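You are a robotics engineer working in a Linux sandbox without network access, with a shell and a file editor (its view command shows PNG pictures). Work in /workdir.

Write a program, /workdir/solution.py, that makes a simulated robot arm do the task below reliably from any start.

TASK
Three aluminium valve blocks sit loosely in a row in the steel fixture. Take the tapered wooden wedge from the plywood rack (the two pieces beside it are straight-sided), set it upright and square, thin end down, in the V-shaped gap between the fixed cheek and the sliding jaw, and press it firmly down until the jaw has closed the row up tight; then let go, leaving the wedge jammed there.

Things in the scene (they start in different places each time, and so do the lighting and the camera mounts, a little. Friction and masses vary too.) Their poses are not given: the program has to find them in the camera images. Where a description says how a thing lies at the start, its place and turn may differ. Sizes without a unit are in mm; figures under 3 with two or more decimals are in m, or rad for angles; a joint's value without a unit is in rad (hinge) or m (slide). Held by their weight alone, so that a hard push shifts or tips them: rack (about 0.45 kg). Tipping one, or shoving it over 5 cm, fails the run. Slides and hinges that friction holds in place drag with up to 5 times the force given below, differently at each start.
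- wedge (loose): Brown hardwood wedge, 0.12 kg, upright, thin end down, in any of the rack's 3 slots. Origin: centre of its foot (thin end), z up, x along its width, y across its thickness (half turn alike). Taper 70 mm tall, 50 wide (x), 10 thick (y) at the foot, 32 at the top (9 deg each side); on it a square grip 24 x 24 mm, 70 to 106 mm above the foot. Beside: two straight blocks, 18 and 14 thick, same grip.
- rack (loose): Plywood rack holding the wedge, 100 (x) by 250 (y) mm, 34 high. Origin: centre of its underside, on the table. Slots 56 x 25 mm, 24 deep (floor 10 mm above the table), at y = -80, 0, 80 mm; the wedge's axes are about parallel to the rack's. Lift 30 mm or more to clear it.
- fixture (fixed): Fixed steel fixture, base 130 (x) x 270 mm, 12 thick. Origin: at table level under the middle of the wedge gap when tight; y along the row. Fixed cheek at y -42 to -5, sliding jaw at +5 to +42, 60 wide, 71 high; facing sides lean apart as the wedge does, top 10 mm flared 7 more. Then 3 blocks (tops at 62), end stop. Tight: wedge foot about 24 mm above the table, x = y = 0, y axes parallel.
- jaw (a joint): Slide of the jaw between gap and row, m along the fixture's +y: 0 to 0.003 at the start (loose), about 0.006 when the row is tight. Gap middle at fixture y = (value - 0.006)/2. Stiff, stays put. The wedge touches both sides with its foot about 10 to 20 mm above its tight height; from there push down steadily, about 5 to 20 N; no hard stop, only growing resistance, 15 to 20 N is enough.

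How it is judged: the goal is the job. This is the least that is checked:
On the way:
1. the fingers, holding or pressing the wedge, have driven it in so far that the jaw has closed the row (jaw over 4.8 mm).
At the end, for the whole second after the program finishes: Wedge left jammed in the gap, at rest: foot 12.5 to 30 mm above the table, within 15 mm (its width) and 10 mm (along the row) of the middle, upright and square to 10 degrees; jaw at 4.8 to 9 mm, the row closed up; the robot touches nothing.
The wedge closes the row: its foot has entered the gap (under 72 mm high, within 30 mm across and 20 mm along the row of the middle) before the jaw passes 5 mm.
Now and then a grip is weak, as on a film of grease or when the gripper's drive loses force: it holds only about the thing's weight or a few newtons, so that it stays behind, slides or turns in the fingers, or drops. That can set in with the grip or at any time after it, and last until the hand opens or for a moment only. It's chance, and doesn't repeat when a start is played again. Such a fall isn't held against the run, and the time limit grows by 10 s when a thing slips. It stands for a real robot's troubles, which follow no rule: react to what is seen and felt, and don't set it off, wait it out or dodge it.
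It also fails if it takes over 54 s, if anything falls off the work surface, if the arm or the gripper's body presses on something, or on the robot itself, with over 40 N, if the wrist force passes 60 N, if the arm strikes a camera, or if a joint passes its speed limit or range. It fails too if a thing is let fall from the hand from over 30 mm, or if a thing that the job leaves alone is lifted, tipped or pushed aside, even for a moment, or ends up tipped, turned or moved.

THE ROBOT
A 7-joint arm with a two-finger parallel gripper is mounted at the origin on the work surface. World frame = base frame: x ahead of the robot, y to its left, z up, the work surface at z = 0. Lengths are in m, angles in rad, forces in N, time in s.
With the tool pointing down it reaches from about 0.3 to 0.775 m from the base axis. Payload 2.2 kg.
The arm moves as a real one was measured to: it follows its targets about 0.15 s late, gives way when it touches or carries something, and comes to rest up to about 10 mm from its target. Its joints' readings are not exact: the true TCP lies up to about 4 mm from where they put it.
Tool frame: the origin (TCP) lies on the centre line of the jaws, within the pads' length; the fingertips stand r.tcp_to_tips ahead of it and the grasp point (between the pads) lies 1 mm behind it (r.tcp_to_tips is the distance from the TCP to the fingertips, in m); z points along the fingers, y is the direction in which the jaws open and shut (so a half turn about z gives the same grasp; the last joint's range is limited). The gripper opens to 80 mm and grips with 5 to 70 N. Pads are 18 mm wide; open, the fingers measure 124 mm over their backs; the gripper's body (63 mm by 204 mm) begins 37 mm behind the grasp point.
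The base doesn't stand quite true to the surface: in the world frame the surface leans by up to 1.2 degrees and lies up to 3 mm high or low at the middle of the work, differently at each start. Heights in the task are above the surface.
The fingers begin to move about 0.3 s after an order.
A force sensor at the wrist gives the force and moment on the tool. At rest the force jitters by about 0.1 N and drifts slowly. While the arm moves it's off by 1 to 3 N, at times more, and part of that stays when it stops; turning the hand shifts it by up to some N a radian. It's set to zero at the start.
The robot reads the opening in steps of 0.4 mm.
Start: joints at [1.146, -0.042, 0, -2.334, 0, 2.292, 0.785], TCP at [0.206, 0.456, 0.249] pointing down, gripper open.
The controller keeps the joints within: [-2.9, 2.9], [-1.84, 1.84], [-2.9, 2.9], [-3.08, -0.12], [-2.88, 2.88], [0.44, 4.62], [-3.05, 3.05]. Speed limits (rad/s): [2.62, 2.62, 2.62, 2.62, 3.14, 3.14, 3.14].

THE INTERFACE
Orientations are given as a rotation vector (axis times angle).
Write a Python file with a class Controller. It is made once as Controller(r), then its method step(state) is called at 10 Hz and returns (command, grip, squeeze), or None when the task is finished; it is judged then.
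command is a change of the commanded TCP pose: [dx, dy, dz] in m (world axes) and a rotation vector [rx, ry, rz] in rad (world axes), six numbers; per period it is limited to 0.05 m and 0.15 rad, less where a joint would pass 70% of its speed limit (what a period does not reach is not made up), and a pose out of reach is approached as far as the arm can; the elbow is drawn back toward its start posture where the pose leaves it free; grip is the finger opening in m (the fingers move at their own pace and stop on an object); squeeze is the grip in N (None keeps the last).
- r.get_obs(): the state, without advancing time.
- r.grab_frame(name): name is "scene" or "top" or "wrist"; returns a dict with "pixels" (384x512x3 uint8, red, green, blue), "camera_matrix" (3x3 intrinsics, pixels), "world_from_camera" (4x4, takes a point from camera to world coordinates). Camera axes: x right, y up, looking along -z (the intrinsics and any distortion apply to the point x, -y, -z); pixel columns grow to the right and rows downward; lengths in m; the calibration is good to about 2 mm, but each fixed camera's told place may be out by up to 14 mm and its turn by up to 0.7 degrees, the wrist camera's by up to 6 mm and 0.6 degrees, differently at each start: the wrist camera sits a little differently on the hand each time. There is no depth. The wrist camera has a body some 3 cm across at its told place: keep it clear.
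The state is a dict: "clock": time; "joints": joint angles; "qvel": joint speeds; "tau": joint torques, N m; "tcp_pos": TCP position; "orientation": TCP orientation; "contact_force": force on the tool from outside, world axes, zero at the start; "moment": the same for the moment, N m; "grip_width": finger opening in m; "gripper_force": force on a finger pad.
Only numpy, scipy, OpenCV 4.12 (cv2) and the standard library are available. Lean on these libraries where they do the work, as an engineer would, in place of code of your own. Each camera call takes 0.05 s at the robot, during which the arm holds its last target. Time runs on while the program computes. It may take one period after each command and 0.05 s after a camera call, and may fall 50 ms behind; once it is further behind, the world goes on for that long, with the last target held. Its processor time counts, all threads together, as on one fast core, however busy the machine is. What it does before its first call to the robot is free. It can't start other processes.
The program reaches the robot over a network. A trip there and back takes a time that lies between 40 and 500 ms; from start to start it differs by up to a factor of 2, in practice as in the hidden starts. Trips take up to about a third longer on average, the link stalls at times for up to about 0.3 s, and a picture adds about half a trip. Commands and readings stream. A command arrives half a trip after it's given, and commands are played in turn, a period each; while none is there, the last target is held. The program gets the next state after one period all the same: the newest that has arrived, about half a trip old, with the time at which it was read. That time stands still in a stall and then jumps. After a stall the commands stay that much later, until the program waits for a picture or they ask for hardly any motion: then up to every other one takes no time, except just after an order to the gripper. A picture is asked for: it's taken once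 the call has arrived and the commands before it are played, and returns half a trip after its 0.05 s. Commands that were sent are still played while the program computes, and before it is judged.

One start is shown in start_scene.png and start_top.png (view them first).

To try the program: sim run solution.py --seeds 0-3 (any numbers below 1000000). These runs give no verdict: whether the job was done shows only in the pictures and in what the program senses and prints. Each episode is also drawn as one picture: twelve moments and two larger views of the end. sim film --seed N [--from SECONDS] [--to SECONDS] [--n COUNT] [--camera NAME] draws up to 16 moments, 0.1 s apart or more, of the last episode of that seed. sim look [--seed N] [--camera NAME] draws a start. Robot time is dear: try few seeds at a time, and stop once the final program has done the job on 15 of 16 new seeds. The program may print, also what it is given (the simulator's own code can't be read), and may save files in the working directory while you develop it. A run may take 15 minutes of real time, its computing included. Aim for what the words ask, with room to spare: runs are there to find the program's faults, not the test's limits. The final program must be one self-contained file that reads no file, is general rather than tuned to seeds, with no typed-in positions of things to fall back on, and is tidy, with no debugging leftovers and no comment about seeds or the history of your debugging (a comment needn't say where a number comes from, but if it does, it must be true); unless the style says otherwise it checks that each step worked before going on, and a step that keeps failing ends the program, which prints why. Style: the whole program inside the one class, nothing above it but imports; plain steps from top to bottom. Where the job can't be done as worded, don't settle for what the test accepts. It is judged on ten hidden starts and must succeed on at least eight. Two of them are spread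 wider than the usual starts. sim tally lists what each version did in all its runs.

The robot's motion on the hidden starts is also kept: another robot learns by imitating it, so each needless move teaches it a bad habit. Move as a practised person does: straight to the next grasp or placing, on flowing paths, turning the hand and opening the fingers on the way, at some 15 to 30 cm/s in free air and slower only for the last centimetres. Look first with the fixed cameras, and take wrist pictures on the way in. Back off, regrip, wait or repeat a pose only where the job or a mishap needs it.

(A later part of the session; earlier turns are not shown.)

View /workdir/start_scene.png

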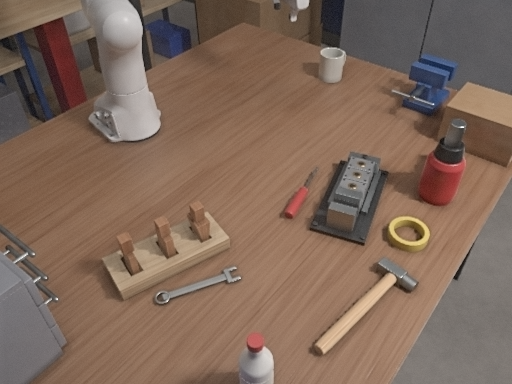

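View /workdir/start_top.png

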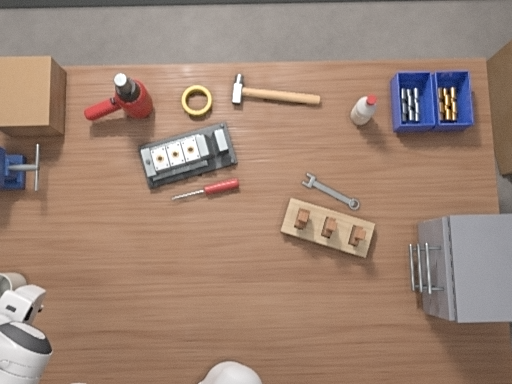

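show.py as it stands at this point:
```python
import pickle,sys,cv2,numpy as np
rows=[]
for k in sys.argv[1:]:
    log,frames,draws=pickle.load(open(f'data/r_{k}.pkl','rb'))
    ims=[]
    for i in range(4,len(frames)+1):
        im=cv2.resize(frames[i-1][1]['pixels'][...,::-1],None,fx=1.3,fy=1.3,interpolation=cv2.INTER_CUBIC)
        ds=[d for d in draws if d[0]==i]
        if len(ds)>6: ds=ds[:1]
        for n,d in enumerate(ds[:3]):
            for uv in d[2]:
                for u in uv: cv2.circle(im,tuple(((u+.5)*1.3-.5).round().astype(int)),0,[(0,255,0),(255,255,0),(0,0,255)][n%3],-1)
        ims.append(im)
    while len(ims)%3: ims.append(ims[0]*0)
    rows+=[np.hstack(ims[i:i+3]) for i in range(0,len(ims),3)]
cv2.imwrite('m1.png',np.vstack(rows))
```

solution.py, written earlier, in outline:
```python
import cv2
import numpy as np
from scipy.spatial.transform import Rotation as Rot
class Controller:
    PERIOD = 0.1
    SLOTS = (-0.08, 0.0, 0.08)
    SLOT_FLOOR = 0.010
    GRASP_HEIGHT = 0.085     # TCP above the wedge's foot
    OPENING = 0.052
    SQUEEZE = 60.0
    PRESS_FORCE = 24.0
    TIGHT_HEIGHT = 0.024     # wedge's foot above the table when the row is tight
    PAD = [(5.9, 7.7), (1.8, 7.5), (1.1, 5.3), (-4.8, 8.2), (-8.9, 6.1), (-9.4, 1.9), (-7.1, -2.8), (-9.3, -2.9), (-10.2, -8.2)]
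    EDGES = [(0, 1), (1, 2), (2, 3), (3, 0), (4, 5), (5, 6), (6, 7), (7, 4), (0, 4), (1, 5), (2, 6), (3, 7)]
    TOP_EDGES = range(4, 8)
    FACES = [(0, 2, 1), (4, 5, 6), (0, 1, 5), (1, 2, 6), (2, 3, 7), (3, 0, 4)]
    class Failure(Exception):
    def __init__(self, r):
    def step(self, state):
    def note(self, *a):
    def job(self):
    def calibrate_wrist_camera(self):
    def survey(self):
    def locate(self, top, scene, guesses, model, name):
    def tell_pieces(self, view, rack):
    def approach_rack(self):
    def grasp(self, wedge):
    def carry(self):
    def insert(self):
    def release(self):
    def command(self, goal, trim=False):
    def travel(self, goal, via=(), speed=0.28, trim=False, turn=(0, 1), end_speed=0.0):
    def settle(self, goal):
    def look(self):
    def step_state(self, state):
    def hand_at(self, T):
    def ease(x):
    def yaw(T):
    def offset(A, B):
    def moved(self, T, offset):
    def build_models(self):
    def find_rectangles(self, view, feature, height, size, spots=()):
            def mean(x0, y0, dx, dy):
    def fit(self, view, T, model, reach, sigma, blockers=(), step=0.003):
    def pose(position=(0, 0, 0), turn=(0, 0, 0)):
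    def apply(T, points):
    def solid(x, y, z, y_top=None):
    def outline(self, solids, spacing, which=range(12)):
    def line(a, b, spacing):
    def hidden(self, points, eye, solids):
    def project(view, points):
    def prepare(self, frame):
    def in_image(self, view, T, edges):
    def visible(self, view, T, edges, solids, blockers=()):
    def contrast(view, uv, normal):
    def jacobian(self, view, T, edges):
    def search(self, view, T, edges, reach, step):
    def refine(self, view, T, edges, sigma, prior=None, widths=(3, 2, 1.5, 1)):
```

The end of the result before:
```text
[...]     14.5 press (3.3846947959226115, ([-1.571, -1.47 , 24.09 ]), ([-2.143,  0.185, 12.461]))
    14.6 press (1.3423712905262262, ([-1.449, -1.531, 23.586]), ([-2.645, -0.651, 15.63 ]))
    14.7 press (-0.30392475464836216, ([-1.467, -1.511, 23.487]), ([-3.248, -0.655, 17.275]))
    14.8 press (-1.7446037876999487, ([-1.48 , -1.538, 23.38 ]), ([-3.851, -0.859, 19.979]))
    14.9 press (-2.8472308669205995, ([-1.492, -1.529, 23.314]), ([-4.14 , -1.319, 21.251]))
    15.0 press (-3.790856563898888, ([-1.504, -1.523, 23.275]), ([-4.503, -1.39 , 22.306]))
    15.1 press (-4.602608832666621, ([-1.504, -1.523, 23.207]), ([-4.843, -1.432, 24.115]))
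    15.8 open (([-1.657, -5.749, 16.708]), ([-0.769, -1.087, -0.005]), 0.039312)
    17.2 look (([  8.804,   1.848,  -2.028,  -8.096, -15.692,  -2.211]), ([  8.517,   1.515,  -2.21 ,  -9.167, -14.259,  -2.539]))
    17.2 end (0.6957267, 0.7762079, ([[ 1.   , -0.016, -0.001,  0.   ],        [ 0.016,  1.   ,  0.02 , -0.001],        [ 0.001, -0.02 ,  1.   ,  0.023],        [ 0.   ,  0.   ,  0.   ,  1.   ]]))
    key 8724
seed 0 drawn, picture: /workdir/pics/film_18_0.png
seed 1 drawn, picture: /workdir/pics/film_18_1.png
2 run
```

```bash
cd /workdir; python3 show.py 8828 8724; cat > tr.py <<'E'
import pickle,sys,numpy as np
from scipy.spatial.transform import Rotation as Rot
np.set_printoptions(precision=1,suppress=True,linewidth=220,sign=' ',floatmode='fixed')
log,frames,draws=pickle.load(open(f'data/r_{sys.argv[1]}.pkl','rb'))
for st,ref,cmd,g in log:
    if float(sys.argv[2])<=st['clock']<=float(sys.argv[3]):
        print('%.2f'%st['clock'],'ref',ref[:3,3]*1e3,'err',(st['tcp_pos']-ref[:3,3])*1e3,np.degrees((Rot.from_rotvec(st['orientation'])*Rot.from_matrix(ref[:3,:3]).inv()).as_rotvec()),'bias',(cmd-ref)[:3,3]*1e3,'F',st['contact_force'],'g %.0f %.1f %.0f'%(g*1e3,st['grip_width']*1e3,st['gripper_force']))
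E
python3 tr.py 8828 4 20
```

View /workdir/m1.png

View /workdir/pics/film_18_0.png

```text
4.01 ref [ 387.2 -157.1  190.5] err [-38.4 108.1  15.5] [ 1.2 -0.0  3.1] bias [ 0.0  0.0  0.0] F [ 1.2  0.5  0.0] g 52 52.2 0
4.10 ref [ 388.5 -161.6  190.1] err [-32.7  87.9  14.1] [ 0.9 -0.2  1.7] bias [ 0.0  0.0  0.0] F [ 2.0 -1.9  0.2] g 52 52.2 0
4.21 ref [ 388.6 -162.1  190.0] err [-24.9  59.5  11.6] [ 0.4 -0.3  0.6] bias [ 0.0  0.0  0.0] F [ 2.8 -2.0  1.0] g 52 52.2 0
4.29 ref [ 388.6 -162.1  190.0] err [-19.3  39.9   9.5] [ 0.3 -0.3 -0.1] bias [ 0.0  0.0  0.0] F [ 1.1 -1.6  0.2] g 52 52.2 0
4.40 ref [ 388.7 -162.2  189.5] err [-13.1  20.6   7.2] [ 0.1 -0.0 -0.5] bias [ 0.4  0.2 -0.1] F [ 0.6 -1.5  0.3] g 52 52.2 0
5.00 ref [ 389.1 -162.8  185.9] err [-4.5  3.9  5.3] [-0.1  0.7 -0.4] bias [ 0.8  0.5 -0.2] F [ 1.5 -1.0  0.1] g 52 52.2 0
5.11 ref [ 390.0 -164.1  177.7] err [-5.5  5.0 13.6] [-0.2  0.6 -0.6] bias [ 1.2  0.7 -0.3] F [ 1.3 -1.1  0.2] g 52 52.2 0
5.17 ref [ 391.3 -166.0  165.4] err [-6.8  6.9 25.9] [-0.4  0.4 -1.0] bias [ 1.6  1.0 -0.4] F [ 1.3 -1.1 -0.1] g 52 52.2 0
5.30 ref [ 392.4 -167.5  151.2] err [-7.8  8.8 40.2] [-0.6  0.1 -1.4] bias [ 2.1  0.6 -0.6] F [ 1.7 -1.0 -0.3] g 52 52.2 0
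5.40 ref [ 393.0 -168.4  136.9] err [-8.0  9.9 54.5] [-0.5 -0.0 -1.4] bias [ 2.7  0.1 -0.8] F [ 1.1 -0.4 -0.3] g 52 52.2 0
5.51 ref [ 393.0 -168.6  122.6] err [-7.2  9.8 66.5] [-0.4 -0.1 -1.3] bias [ 3.1 -0.4 -0.7] F [ 1.2 -1.4  1.1] g 52 52.2 0
5.61 ref [ 392.9 -168.5  110.1] err [-6.3  9.1 72.4] [-0.1 -0.2 -1.1] bias [ 3.5 -0.9 -0.2] F [ 1.6 -0.3  1.1] g 52 52.2 0
5.71 ref [ 392.8 -168.4  101.8] err [-5.6  8.0 69.2] [ 0.2 -0.1 -0.8] bias [ 3.9 -1.5  0.8] F [ 1.9 -2.1  1.5] g 52 52.2 0
5.80 ref [ 392.8 -168.4   98.1] err [-4.8  6.7 59.5] [ 0.4  0.0 -0.5] bias [ 4.4 -2.2  2.0] F [ 2.3 -1.3  0.7] g 52 52.2 0
5.91 ref [ 392.8 -168.4   97.6] err [-4.2  5.5 42.9] [ 0.4  0.1 -0.3] bias [ 5.1 -3.0  1.5] F [ 2.1 -1.7  0.4] g 52 52.2 0
6.01 ref [ 392.8 -168.4   97.6] err [-4.0  5.0 27.7] [ 0.3  0.2 -0.2] bias [ 5.7 -3.8  1.1] F [ 1.7 -0.2  0.6] g 52 52.2 0
6.09 ref [ 392.8 -168.4   97.6] err [-3.7  4.6 16.8] [ 0.2  0.2 -0.1] bias [ 6.3 -4.5  0.4] F [ 1.8 -0.3 -0.5] g 52 52.2 0
6.20 ref [ 392.8 -168.4   97.6] err [-2.7  3.6  7.1] [-0.0  0.3 -0.0] bias [ 6.7 -5.0 -0.0] F [ 1.2 -0.9 -0.2] g 52 52.2 0
6.31 ref [ 392.8 -168.4   97.6] err [-0.9  2.2  3.0] [-0.2  0.2  0.1] bias [ 6.8 -5.4  0.2] F [ 0.8 -1.2 -0.7] g 52 52.2 0
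6.41 ref [ 392.8 -168.4   97.6] err [ 0.5  1.0  2.6] [-0.2  0.1  0.1] bias [ 6.8 -5.4  0.2] F [ 1.5 -0.8 -0.3] g 0 52.2 0
6.49 ref [ 392.8 -168.4   97.6] err [ 1.3  0.1  3.0] [-0.2 -0.0  0.0] bias [ 6.8 -5.4  0.2] F [ 1.2 -0.8 -0.4] g 0 52.2 0
6.60 ref [ 392.8 -168.4   97.6] err [ 1.7 -0.6  3.2] [-0.1 -0.1 -0.0] bias [ 6.8 -5.4  0.2] F [ 1.4 -1.1  0.0] g 0 52.2 0
6.70 ref [ 392.8 -168.4   97.6] err [ 1.9 -0.8  3.1] [-0.0 -0.2 -0.1] bias [ 6.8 -5.4  0.2] F [ 1.7 -0.8  0.2] g 0 52.2 0
6.80 ref [ 392.8 -168.4   97.6] err [ 2.1 -0.9  3.0] [ 0.0 -0.2 -0.1] bias [ 6.8 -5.4  0.2] F [ 1.3 -0.8  0.2] g 0 52.2 0
6.91 ref [ 392.8 -168.4   97.6] err [ 2.3 -0.9  2.9] [ 0.1 -0.3 -0.1] bias [ 6.8 -5.4  0.2] F [ 1.1 -0.6 -0.0] g 0 52.2 0
6.99 ref [ 392.8 -168.4   97.6] err [ 2.4 -0.8  2.8] [ 0.2 -0.3 -0.2] bias [ 6.8 -5.4  0.2] F [ 1.7 -0.7  0.2] g 0 50.3 0
7.10 ref [ 392.8 -168.4   97.6] err [ 2.5 -0.6  2.7] [ 0.2 -0.3 -0.2] bias [ 6.8 -5.4  0.2] F [ 1.4 -0.5  0.2] g 0 41.2 0
7.21 ref [ 392.8 -168.4   97.6] err [ 2.6 -0.5  2.6] [ 0.3 -0.4 -0.2] bias [ 6.8 -5.4  0.2] F [ 1.2 -0.8  0.1] g 0 30.6 0
7.31 ref [ 392.8 -168.4   98.2] err [ 2.7 -0.5  1.9] [ 0.4 -0.4 -0.2] bias [ 6.8 -5.4  0.2] F [ 1.1 -0.8  1.2] g 0 23.8 60
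7.41 ref [ 392.8 -168.4  102.7] err [ 2.8 -0.6 -2.7] [ 0.4 -0.5 -0.3] bias [ 6.8 -5.4  0.2] F [-0.1 -0.6  3.0] g 0 23.8 60
7.51 ref [ 392.9 -168.5  113.7] err [  2.8  -0.6 -13.6] [ 0.5 -0.5 -0.3] bias [ 6.8 -5.4  0.2] F [ 0.1 -0.5  2.8] g 0 23.8 60
7.59 ref [ 393.1 -168.6  131.7] err [  2.7  -0.5 -31.6] [ 0.5 -0.5 -0.3] bias [ 6.8 -5.4  0.2] F [ 0.1 -0.6  3.5] g 0 23.8 60
7.70 ref [ 393.4 -168.9  155.7] err [  2.6  -0.4 -55.7] [ 0.6 -0.5 -0.3] bias [ 6.8 -5.4  0.2] F [ 0.1 -0.5  3.4] g 0 23.8 60
7.80 ref [ 393.7 -169.1  183.1] err [  2.6  -0.3 -82.9] [ 0.5 -0.5 -0.1] bias [ 6.8 -5.4  0.2] F [ 1.6 -0.4 -0.7] g 0 23.8 60
7.91 ref [ 394.2 -168.4  210.6] err [   3.6   -2.0 -109.4] [ 0.3 -0.6  0.4] bias [ 6.8 -5.4  0.2] F [ 0.9  0.3 -1.2] g 0 23.8 60
7.98 ref [ 396.8 -158.9  235.9] err [   3.6  -13.1 -131.0] [-0.0 -1.0  1.7] bias [ 6.8 -5.4  0.2] F [-1.0 -0.9 -2.8] g 0 23.8 60
8.11 ref [ 402.5 -135.5  247.7] err [   1.4  -38.2 -127.6] [-0.2 -1.2  3.9] bias [ 6.8 -5.4  0.2] F [-0.6 -1.6 -2.5] g 0 23.8 60
8.21 ref [ 408.8 -108.8  245.9] err [  -0.0  -66.3 -101.4] [-0.2 -1.6  6.7] bias [ 6.8 -5.4  0.2] F [-0.4  0.4 -1.4] g 0 23.8 60
8.30 ref [415.0 -82.4 240.9] err [ -2.7 -92.7 -67.5] [-0.1 -2.0 10.0] bias [ 6.8 -5.4  0.2] F [ 3.3 -1.9 -1.0] g 0 23.8 60
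8.40 ref [421.1 -56.0 235.9] err [  -8.5 -117.0  -31.1] [ 0.1 -2.3 13.6] bias [ 6.8 -5.4  0.2] F [ 1.6 -2.9  1.4] g 0 23.8 60
8.51 ref [427.3 -29.6 230.8] err [ -14.8 -132.3    1.9] [ 0.4 -2.5 16.8] bias [ 6.8 -5.4  0.2] F [ 0.3 -0.8  0.6] g 0 23.8 60
8.59 ref [433.5  -3.2 225.8] err [ -19.1 -141.1   20.3] [ 0.4 -2.4 19.8] bias [ 6.8 -5.4  0.2] F [ 1.0 -2.6  0.2] g 0 23.8 60
8.71 ref [ 439.7   23.2  220.7] err [ -20.0 -135.2   28.1] [-0.0 -1.8 21.7] bias [ 6.8 -5.4  0.2] F [ 2.7 -3.3  1.8] g 0 23.8 60
8.80 ref [ 445.9   49.6  215.7] err [ -24.5 -135.5   27.5] [-0.2 -0.7 23.4] bias [ 6.8 -5.4  0.2] F [ 2.6  0.0 -2.0] g 0 23.8 60
8.89 ref [ 452.0   76.0  210.7] err [ -29.0 -138.7   27.3] [-0.3  0.1 24.1] bias [ 6.8 -5.4  0.2] F [ 0.7 -2.7 -1.5] g 0 23.8 60
9.01 ref [ 458.2  102.4  205.6] err [ -30.3 -136.4   26.7] [-0.5  0.2 22.9] bias [ 6.8 -5.4  0.2] F [ 2.4 -1.6  0.7] g 0 23.8 60
9.11 ref [ 464.4  128.6  200.6] err [ -32.0 -137.0   26.5] [-0.7  0.1 21.3] bias [ 6.8 -5.4  0.2] F [ 0.1 -2.1 -1.0] g 0 23.8 60
9.21 ref [ 469.7  151.6  196.2] err [ -32.3 -134.0   26.3] [-0.9 -0.1 18.8] bias [ 6.8 -5.4  0.2] F [ 0.2 -3.7 -3.0] g 0 23.8 60
9.31 ref [ 473.8  168.8  192.9] err [ -30.7 -125.2   25.2] [-0.9 -0.3 15.4] bias [ 6.8 -5.4  0.2] F [ 1.6 -3.1 -2.0] g 0 23.8 60
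9.40 ref [ 476.2  179.3  190.9] err [ -27.9 -111.6   23.1] [-0.8 -0.5 12.1] bias [ 6.8 -5.4  0.2] F [ 0.0 -2.2  1.0] g 0 23.8 60
9.45 ref [ 477.3  183.7  190.1] err [ -26.1 -102.7   21.7] [-0.7 -0.5 10.3] bias [ 6.8 -5.4  0.2] F [ 2.1 -1.9  0.4] g 0 23.8 60
9.61 ref [ 477.4  184.3  190.0] err [-17.5 -61.7  14.4] [-0.0 -0.5  5.5] bias [ 6.8 -5.4  0.2] F [ 4.5 -2.6  1.5] g 0 23.8 60
9.71 ref [ 477.4  184.3  190.0] err [-12.2 -38.7   9.8] [ 0.1 -0.4  3.5] bias [ 6.8 -5.4  0.2] F [ 1.4 -1.5 -1.9] g 0 23.8 60
9.80 ref [ 477.5  184.0  189.8] err [ -7.9 -22.4   6.0] [ 0.1 -0.3  2.3] bias [ 6.4 -5.1  0.4] F [ 1.8 -0.9 -0.9] g 0 23.8 60
10.32 ref [ 478.4  182.5  188.2] err [ 0.7 -4.8  1.3] [ 0.1 -0.1  0.8] bias [ 6.0 -4.9  0.6] F [ 1.9 -2.4 -1.0] g 0 23.8 60
10.42 ref [ 480.2  179.1  185.0] err [-1.3 -1.1  4.5] [ 0.3 -0.2  0.8] bias [ 5.6 -4.7  0.8] F [ 1.7 -2.4 -0.8] g 0 23.8 60
10.51 ref [ 482.4  175.1  180.0] err [-3.5  3.0  9.5] [ 0.6 -0.3  0.7] bias [ 5.2 -4.5  1.0] F [ 1.9 -2.3 -1.0] g 0 23.8 60
10.62 ref [ 483.5  172.9  173.6] err [-4.7  5.2 15.9] [ 0.8 -0.4  0.5] bias [ 5.2 -3.9  0.8] F [ 1.9 -2.5 -1.0] g 0 23.8 60
10.71 ref [ 484.1  171.8  166.8] err [-5.1  5.9 22.6] [ 0.8 -0.4  0.4] bias [ 5.3 -3.6  0.2] F [ 1.9 -2.5 -1.0] g 0 23.8 60
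10.82 ref [ 484.2  171.5  159.9] err [-4.7  4.7 29.2] [ 0.8 -0.4  0.3] bias [ 5.5 -3.2 -0.4] F [ 1.5 -2.7 -0.9] g 0 23.8 60
10.92 ref [ 484.2  171.4  153.1] err [-4.1  1.5 33.9] [ 0.6 -0.2  0.1] bias [ 5.5 -2.3 -0.7] F [ 2.6 -2.7 -0.8] g 0 23.8 60
11.03 ref [ 484.1  171.4  148.1] err [-3.6 -3.0 33.9] [ 0.2  0.1 -0.0] bias [ 5.8 -1.3 -1.0] F [ 2.1 -3.4 -0.2] g 0 23.8 60
11.12 ref [ 484.1  171.3  145.5] err [-3.0 -5.2 29.6] [-0.0  0.4 -0.0] bias [ 6.1 -0.2 -1.3] F [ 1.3 -3.2 -0.7] g 0 23.8 60
11.22 ref [ 484.1  171.3  142.9] err [-2.6 -5.5 24.2] [-0.1  0.5 -0.0] bias [ 6.5  0.7 -1.3] F [ 2.0 -2.2 -0.9] g 0 23.8 60
11.32 ref [ 484.1  171.3  139.9] err [-2.3 -4.6 19.1] [-0.1  0.6 -0.0] bias [ 6.5  0.7 -1.3] F [ 0.8 -2.9 -1.1] g 0 23.8 60
11.43 ref [ 484.1  171.2  136.9] err [-2.2 -3.5 15.0] [-0.1  0.6 -0.0] bias [ 6.5  0.7 -1.3] F [ 2.0 -3.5 -2.7] g 0 23.8 60
11.52 ref [ 484.1  171.2  133.9] err [-2.0 -2.5 13.3] [-0.1  0.6 -0.1] bias [ 6.5  0.7 -1.3] F [ 1.7 -2.6 -2.1] g 0 23.8 60
11.62 ref [ 484.1  171.2  130.9] err [-1.5 -1.4 13.2] [-0.1  0.5 -0.1] bias [ 6.5  0.7 -1.3] F [ 1.5 -2.7 -1.3] g 0 23.8 60
11.72 ref [ 484.1  171.1  127.9] err [-1.1 -0.6 14.3] [-0.1  0.4 -0.1] bias [ 6.5  0.7 -1.3] F [ 1.8 -2.7 -0.9] g 0 23.8 60
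11.82 ref [ 484.1  171.1  124.9] err [-0.9 -0.4 15.2] [-0.1  0.4 -0.1] bias [ 6.5  0.7 -1.3] F [ 1.7 -2.8 -1.1] g 0 23.8 60
11.91 ref [ 484.1  171.0  121.9] err [-0.8 -0.5 15.7] [-0.1  0.4 -0.1] bias [ 6.5  0.7 -1.3] F [ 2.3 -2.7 -0.5] g 0 23.8 60
12.03 ref [ 484.1  171.0  118.9] err [-0.7 -0.7 15.1] [-0.1  0.4 -0.1] bias [ 6.5  0.7 -1.3] F [ 1.9 -3.0 -1.5] g 0 23.8 60
12.12 ref [ 484.1  171.0  115.9] err [-0.5 -0.5 15.2] [-0.1  0.4 -0.1] bias [ 6.5  0.7 -1.3] F [ 1.7 -3.2  1.5] g 0 23.8 60
12.19 ref [ 484.1  170.9  112.9] err [-0.2 -0.4 16.9] [-0.1  0.3 -0.1] bias [ 6.5  0.7 -1.3] F [ 1.4 -2.9  1.7] g 0 23.8 60
12.32 ref [ 484.1  170.9  109.9] err [ 0.1 -0.3 18.1] [-0.1  0.2 -0.1] bias [ 6.5  0.7 -1.3] F [ 1.4 -2.2  2.2] g 0 23.8 60
12.43 ref [ 484.0  170.9  106.9] err [ 0.4 -0.1 19.0] [-0.1  0.1 -0.0] bias [ 6.5  0.7 -1.3] F [ 1.5 -1.7  2.3] g 0 23.8 60
12.49 ref [ 484.0  170.8  103.9] err [  0.6   0.1  20.2] [-0.1  0.1 -0.0] bias [ 6.5  0.7 -1.3] F [ 1.6 -1.4  2.9] g 0 23.8 60
12.62 ref [ 484.0  170.8  101.6] err [  0.9   0.5  18.7] [-0.0 -0.1 -0.0] bias [ 6.5  0.7 -1.3] F [ 0.3 -4.7  9.4] g 0 23.8 60
12.72 ref [ 484.0  170.8   99.1] err [  1.1   0.3  20.7] [-0.1 -0.1 -0.0] bias [ 6.5  0.7 -1.3] F [-1.1 -3.1  8.2] g 0 23.8 60
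12.82 ref [ 484.0  170.7   97.0] err [  1.1   0.3  22.8] [-0.1 -0.1  0.0] bias [ 6.5  0.7 -1.3] F [-1.8 -3.4 10.9] g 0 23.8 60
12.93 ref [ 484.0  170.7   95.3] err [  1.2   0.3  24.4] [-0.2 -0.1  0.0] bias [ 6.5  0.7 -1.3] F [-3.1 -3.7 14.4] g 0 23.8 60
13.03 ref [ 484.0  170.7   93.9] err [  1.2   0.3  25.8] [-0.2 -0.2  0.1] bias [ 6.5  0.7 -1.3] F [-4.0 -4.2 17.0] g 0 23.8 60
13.12 ref [ 484.0  170.7   93.0] err [  1.2   0.3  26.6] [-0.3 -0.2  0.1] bias [ 6.5  0.7 -1.3] F [-5.0 -4.1 20.2] g 0 23.8 60
13.22 ref [ 484.0  170.7   92.2] err [  1.2   0.2  27.3] [-0.3 -0.2  0.1] bias [ 6.5  0.7 -1.3] F [-5.6 -4.6 21.7] g 0 23.8 60
13.32 ref [ 484.0  170.7   92.6] err [  1.3   0.2  26.8] [-0.3 -0.3  0.1] bias [ 6.5  0.7 -1.3] F [-6.3 -5.1 24.9] g 52 23.8 60
13.43 ref [ 484.2  170.7   95.6] err [  1.1   0.1  23.7] [-0.3 -0.3  0.1] bias [ 6.5  0.7 -1.3] F [-6.8 -4.6 26.0] g 52 23.8 60
13.52 ref [ 484.5  170.7  101.9] err [  0.9   0.0  17.3] [-0.3 -0.3  0.1] bias [ 6.5  0.7 -1.3] F [-7.5 -4.4 27.4] g 52 23.8 60
13.61 ref [ 484.8  170.8  109.7] err [ 0.5 -0.0  9.5] [-0.2 -0.2  0.0] bias [ 6.5  0.7 -1.3] F [-7.8 -5.1 28.6] g 52 23.8 60
13.72 ref [ 485.1  170.8  116.0] err [ 0.2 -0.1  3.2] [-0.1 -0.1  0.0] bias [ 6.5  0.7 -1.3] F [-8.9 -5.5 29.9] g 52 23.8 60
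13.82 ref [ 485.3  170.9  119.0] err [ 0.2 -0.3  0.0] [-0.1 -0.2 -0.0] bias [ 6.5  0.7 -1.3] F [-6.6 -4.6 25.1] g 52 23.8 60
13.92 ref [ 485.3  170.9  119.4] err [-0.2 -1.0 -1.9] [-0.2 -0.1 -0.1] bias [ 6.5  0.7 -1.3] F [ 0.8 -3.4  1.4] g 52 25.7 0
14.01 ref [ 485.3  170.9  119.4] err [-1.3 -2.1 -9.8] [-0.3  0.3 -0.2] bias [ 6.5  0.7 -1.3] F [ 1.2 -2.9 -0.0] g 52 33.6 0
14.12 ref [ 485.3  170.9  119.8] err [ -0.1  -1.5 -13.0] [-0.3  0.3 -0.1] bias [ 6.5  0.7 -1.3] F [ 0.9 -2.6 -0.2] g 52 45.4 0
14.22 ref [ 485.3  170.9  123.4] err [  4.3   0.4 -12.8] [-0.2 -0.3 -0.1] bias [ 6.5  0.7 -1.3] F [ 2.5 -1.8 -0.0] g 52 51.0 0
14.32 ref [ 485.3  171.1  132.1] err [  6.7   1.3 -18.6] [-0.1 -0.7 -0.0] bias [ 6.5  0.7 -1.3] F [ 2.3 -2.0  0.3] g 52 51.8 0
14.42 ref [ 485.3  171.4  146.1] err [  7.0   1.0 -31.8] [-0.1 -0.8 -0.0] bias [ 6.5  0.7 -1.3] F [ 2.1 -2.1  0.4] g 52 52.2 0
14.52 ref [ 485.2  171.7  162.6] err [  7.1   0.6 -48.3] [-0.1 -0.8 -0.0] bias [ 6.5  0.7 -1.3] F [ 1.8 -2.3  0.1] g 52 52.2 0
14.62 ref [ 485.2  172.0  176.7] err [  7.3   0.2 -62.1] [-0.1 -0.8 -0.0] bias [ 6.5  0.7 -1.3] F [ 1.7 -2.9 -0.5] g 52 52.2 0
14.70 ref [ 485.2  172.1  185.3] err [  7.9   0.3 -69.1] [-0.1 -1.0 -0.0] bias [ 6.5  0.7 -1.3] F [ 1.8 -2.5 -0.9] g 52 52.2 0
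14.82 ref [ 485.2  172.2  188.9] err [ 10.2   1.0 -64.1] [ 0.0 -1.6  0.0] bias [ 6.5  0.7 -1.3] F [ 0.8 -2.1 -0.6] g 52 52.2 0
14.92 ref [ 485.2  172.2  189.4] err [ 11.9   1.5 -52.2] [-0.1 -1.8  0.0] bias [ 6.5  0.7 -1.3] F [ 1.6 -3.5 -1.6] g 52 52.2 0
15.02 ref [ 485.2  172.2  189.4] err [ 13.1   1.7 -34.5] [-0.2 -2.0  0.0] bias [ 6.5  0.7 -1.3] F [ 1.1 -3.7 -1.3] g 52 52.2 0
15.12 ref [ 485.2  172.2  189.4] err [ 12.4   1.5 -16.4] [-0.4 -2.2  0.0] bias [ 6.5  0.7 -1.3] F [ 1.4 -2.0  1.1] g 52 52.2 0
```

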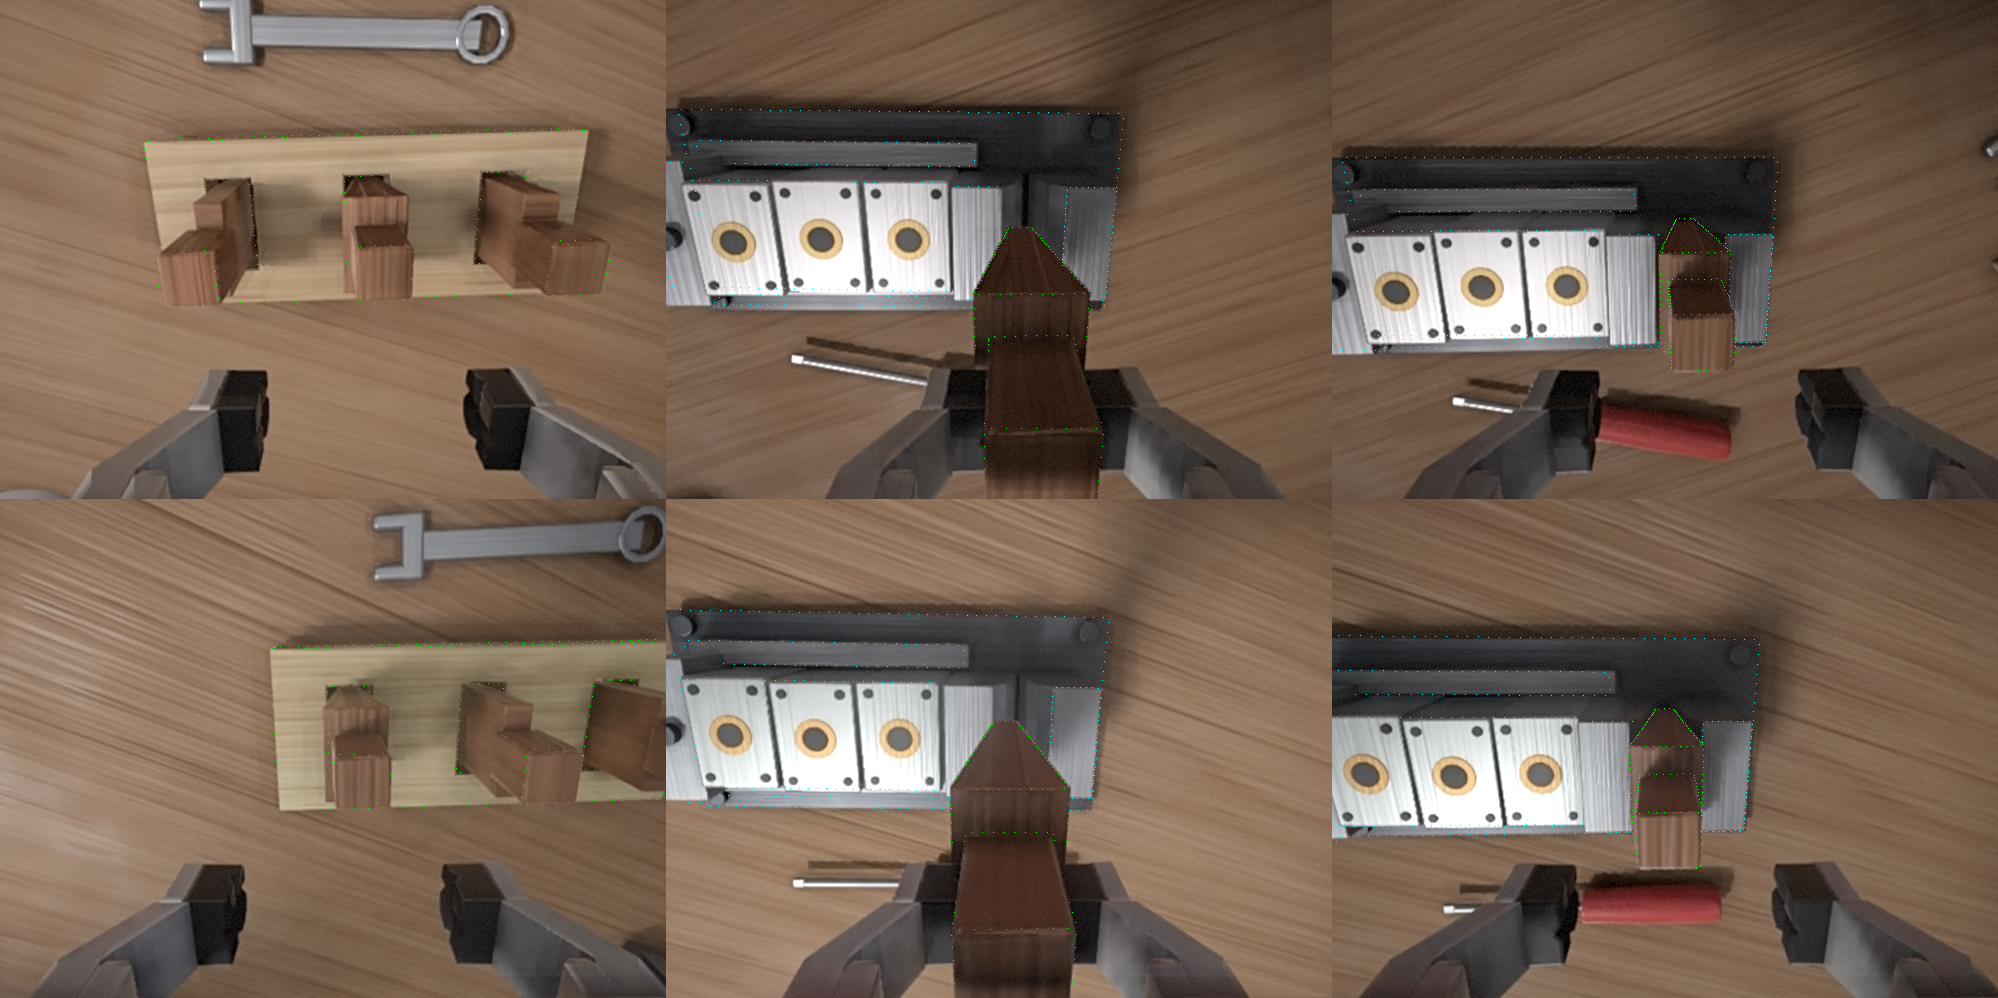

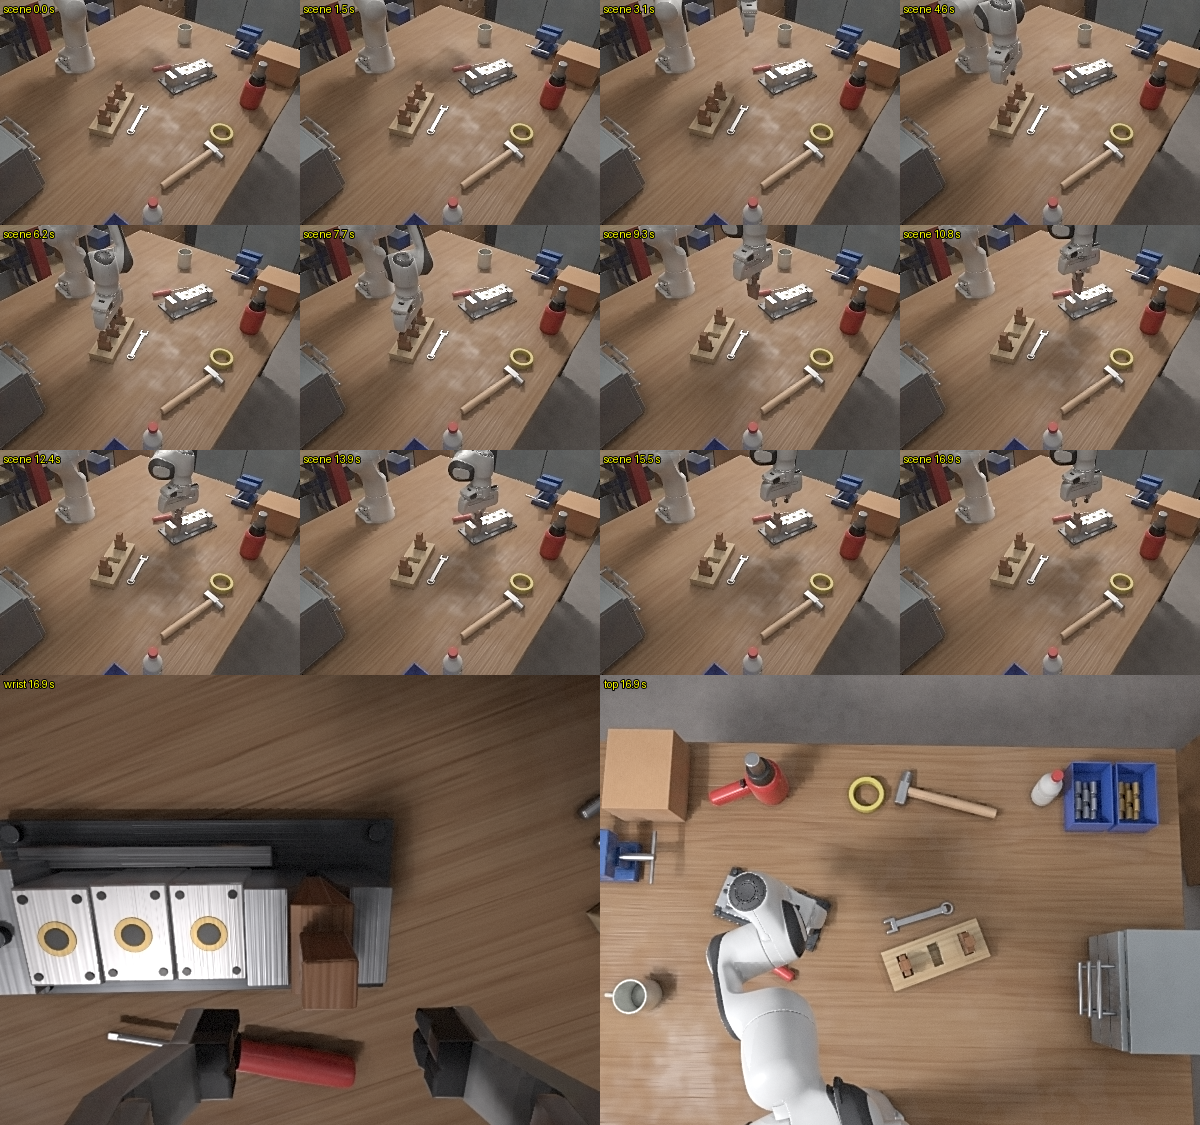

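```bash
cd /workdir; cat > t5.py <<'E'
import pickle,glob
from solution import *
c=Controller(None)
L=[(0,.333,0),(0,0,-1),(0,.316,1),(.0825,0,1),(-.0825,.384,-1),(0,0,1),(.088,0,1)]
def fk(q):
    T=np.eye(4)
    for (a,d,k),x in zip(L,q): T=T@c.pose((a,0,0),(k*np.pi/2,0,0))@c.pose((0,0,d),(0,0,x))
    return T@c.pose((0,0,.2104),(0,0,-np.pi/4))
log,fr,_=pickle.load(open('data/r_8724.pkl','rb'))
for st,*_ in log[::20]: print((c.offset(fk(st['joints']),c.pose(st['tcp_pos'],st['orientation']))*1e3).round(2),st['joints'].round(2))
o=[]
for F in sorted(glob.glob('data/s_*'))[:4]:
    D=pickle.load(open(F,'rb'));r=[]
    for n in('top','scene'):
        im=D[n]['pixels'][...,::-1].copy()
        b=c.solid((170,470),(-800,-570),(0,200))
        for u in c.project(D[n],c.outline([b],0.008)[:,:3]): cv2.circle(im,tuple(u.round().astype(int)),0,(0,255,0))
        r.append(im)
    o.append(np.vstack(r))
cv2.imwrite('m1.png',np.hstack(o))
E
python3 t5.py
```

View /workdir/m1.png

```text
[-0.  -0.  -0.8 -0.  -0.  -0. ] [ 1.15 -0.04  0.   -2.34  0.    2.29  0.79]
[-0.02 -0.   -0.8  -0.   -0.   -0.  ] [ 0.63 -0.35 -0.35 -2.72 -0.16  2.36  0.41]
[ 0.01 -0.01 -0.8   0.   -0.   -0.  ] [-0.07  0.32 -0.4  -2.06  0.17  2.36 -0.18]
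[-0.02 -0.   -0.8  -0.   -0.   -0.  ] [-0.29  0.51 -0.18 -2.    0.11  2.48 -0.2 ]
[ 0.01 -0.   -0.8   0.   -0.   -0.  ] [-0.32  0.22 -0.06 -1.99  0.02  2.22 -0.05]
[ 0.01  0.   -0.8   0.    0.   -0.  ] [ 0.24  0.36  0.16 -1.97 -0.08  2.33  0.9 ]
[-0.03 -0.02 -0.8  -0.   -0.   -0.  ] [ 0.31  0.52  0.08 -1.92 -0.06  2.39  0.9 ]
[-0.02 -0.02 -0.8  -0.   -0.   -0.  ] [ 0.35  0.54  0.04 -1.9  -0.05  2.41  0.88]
```

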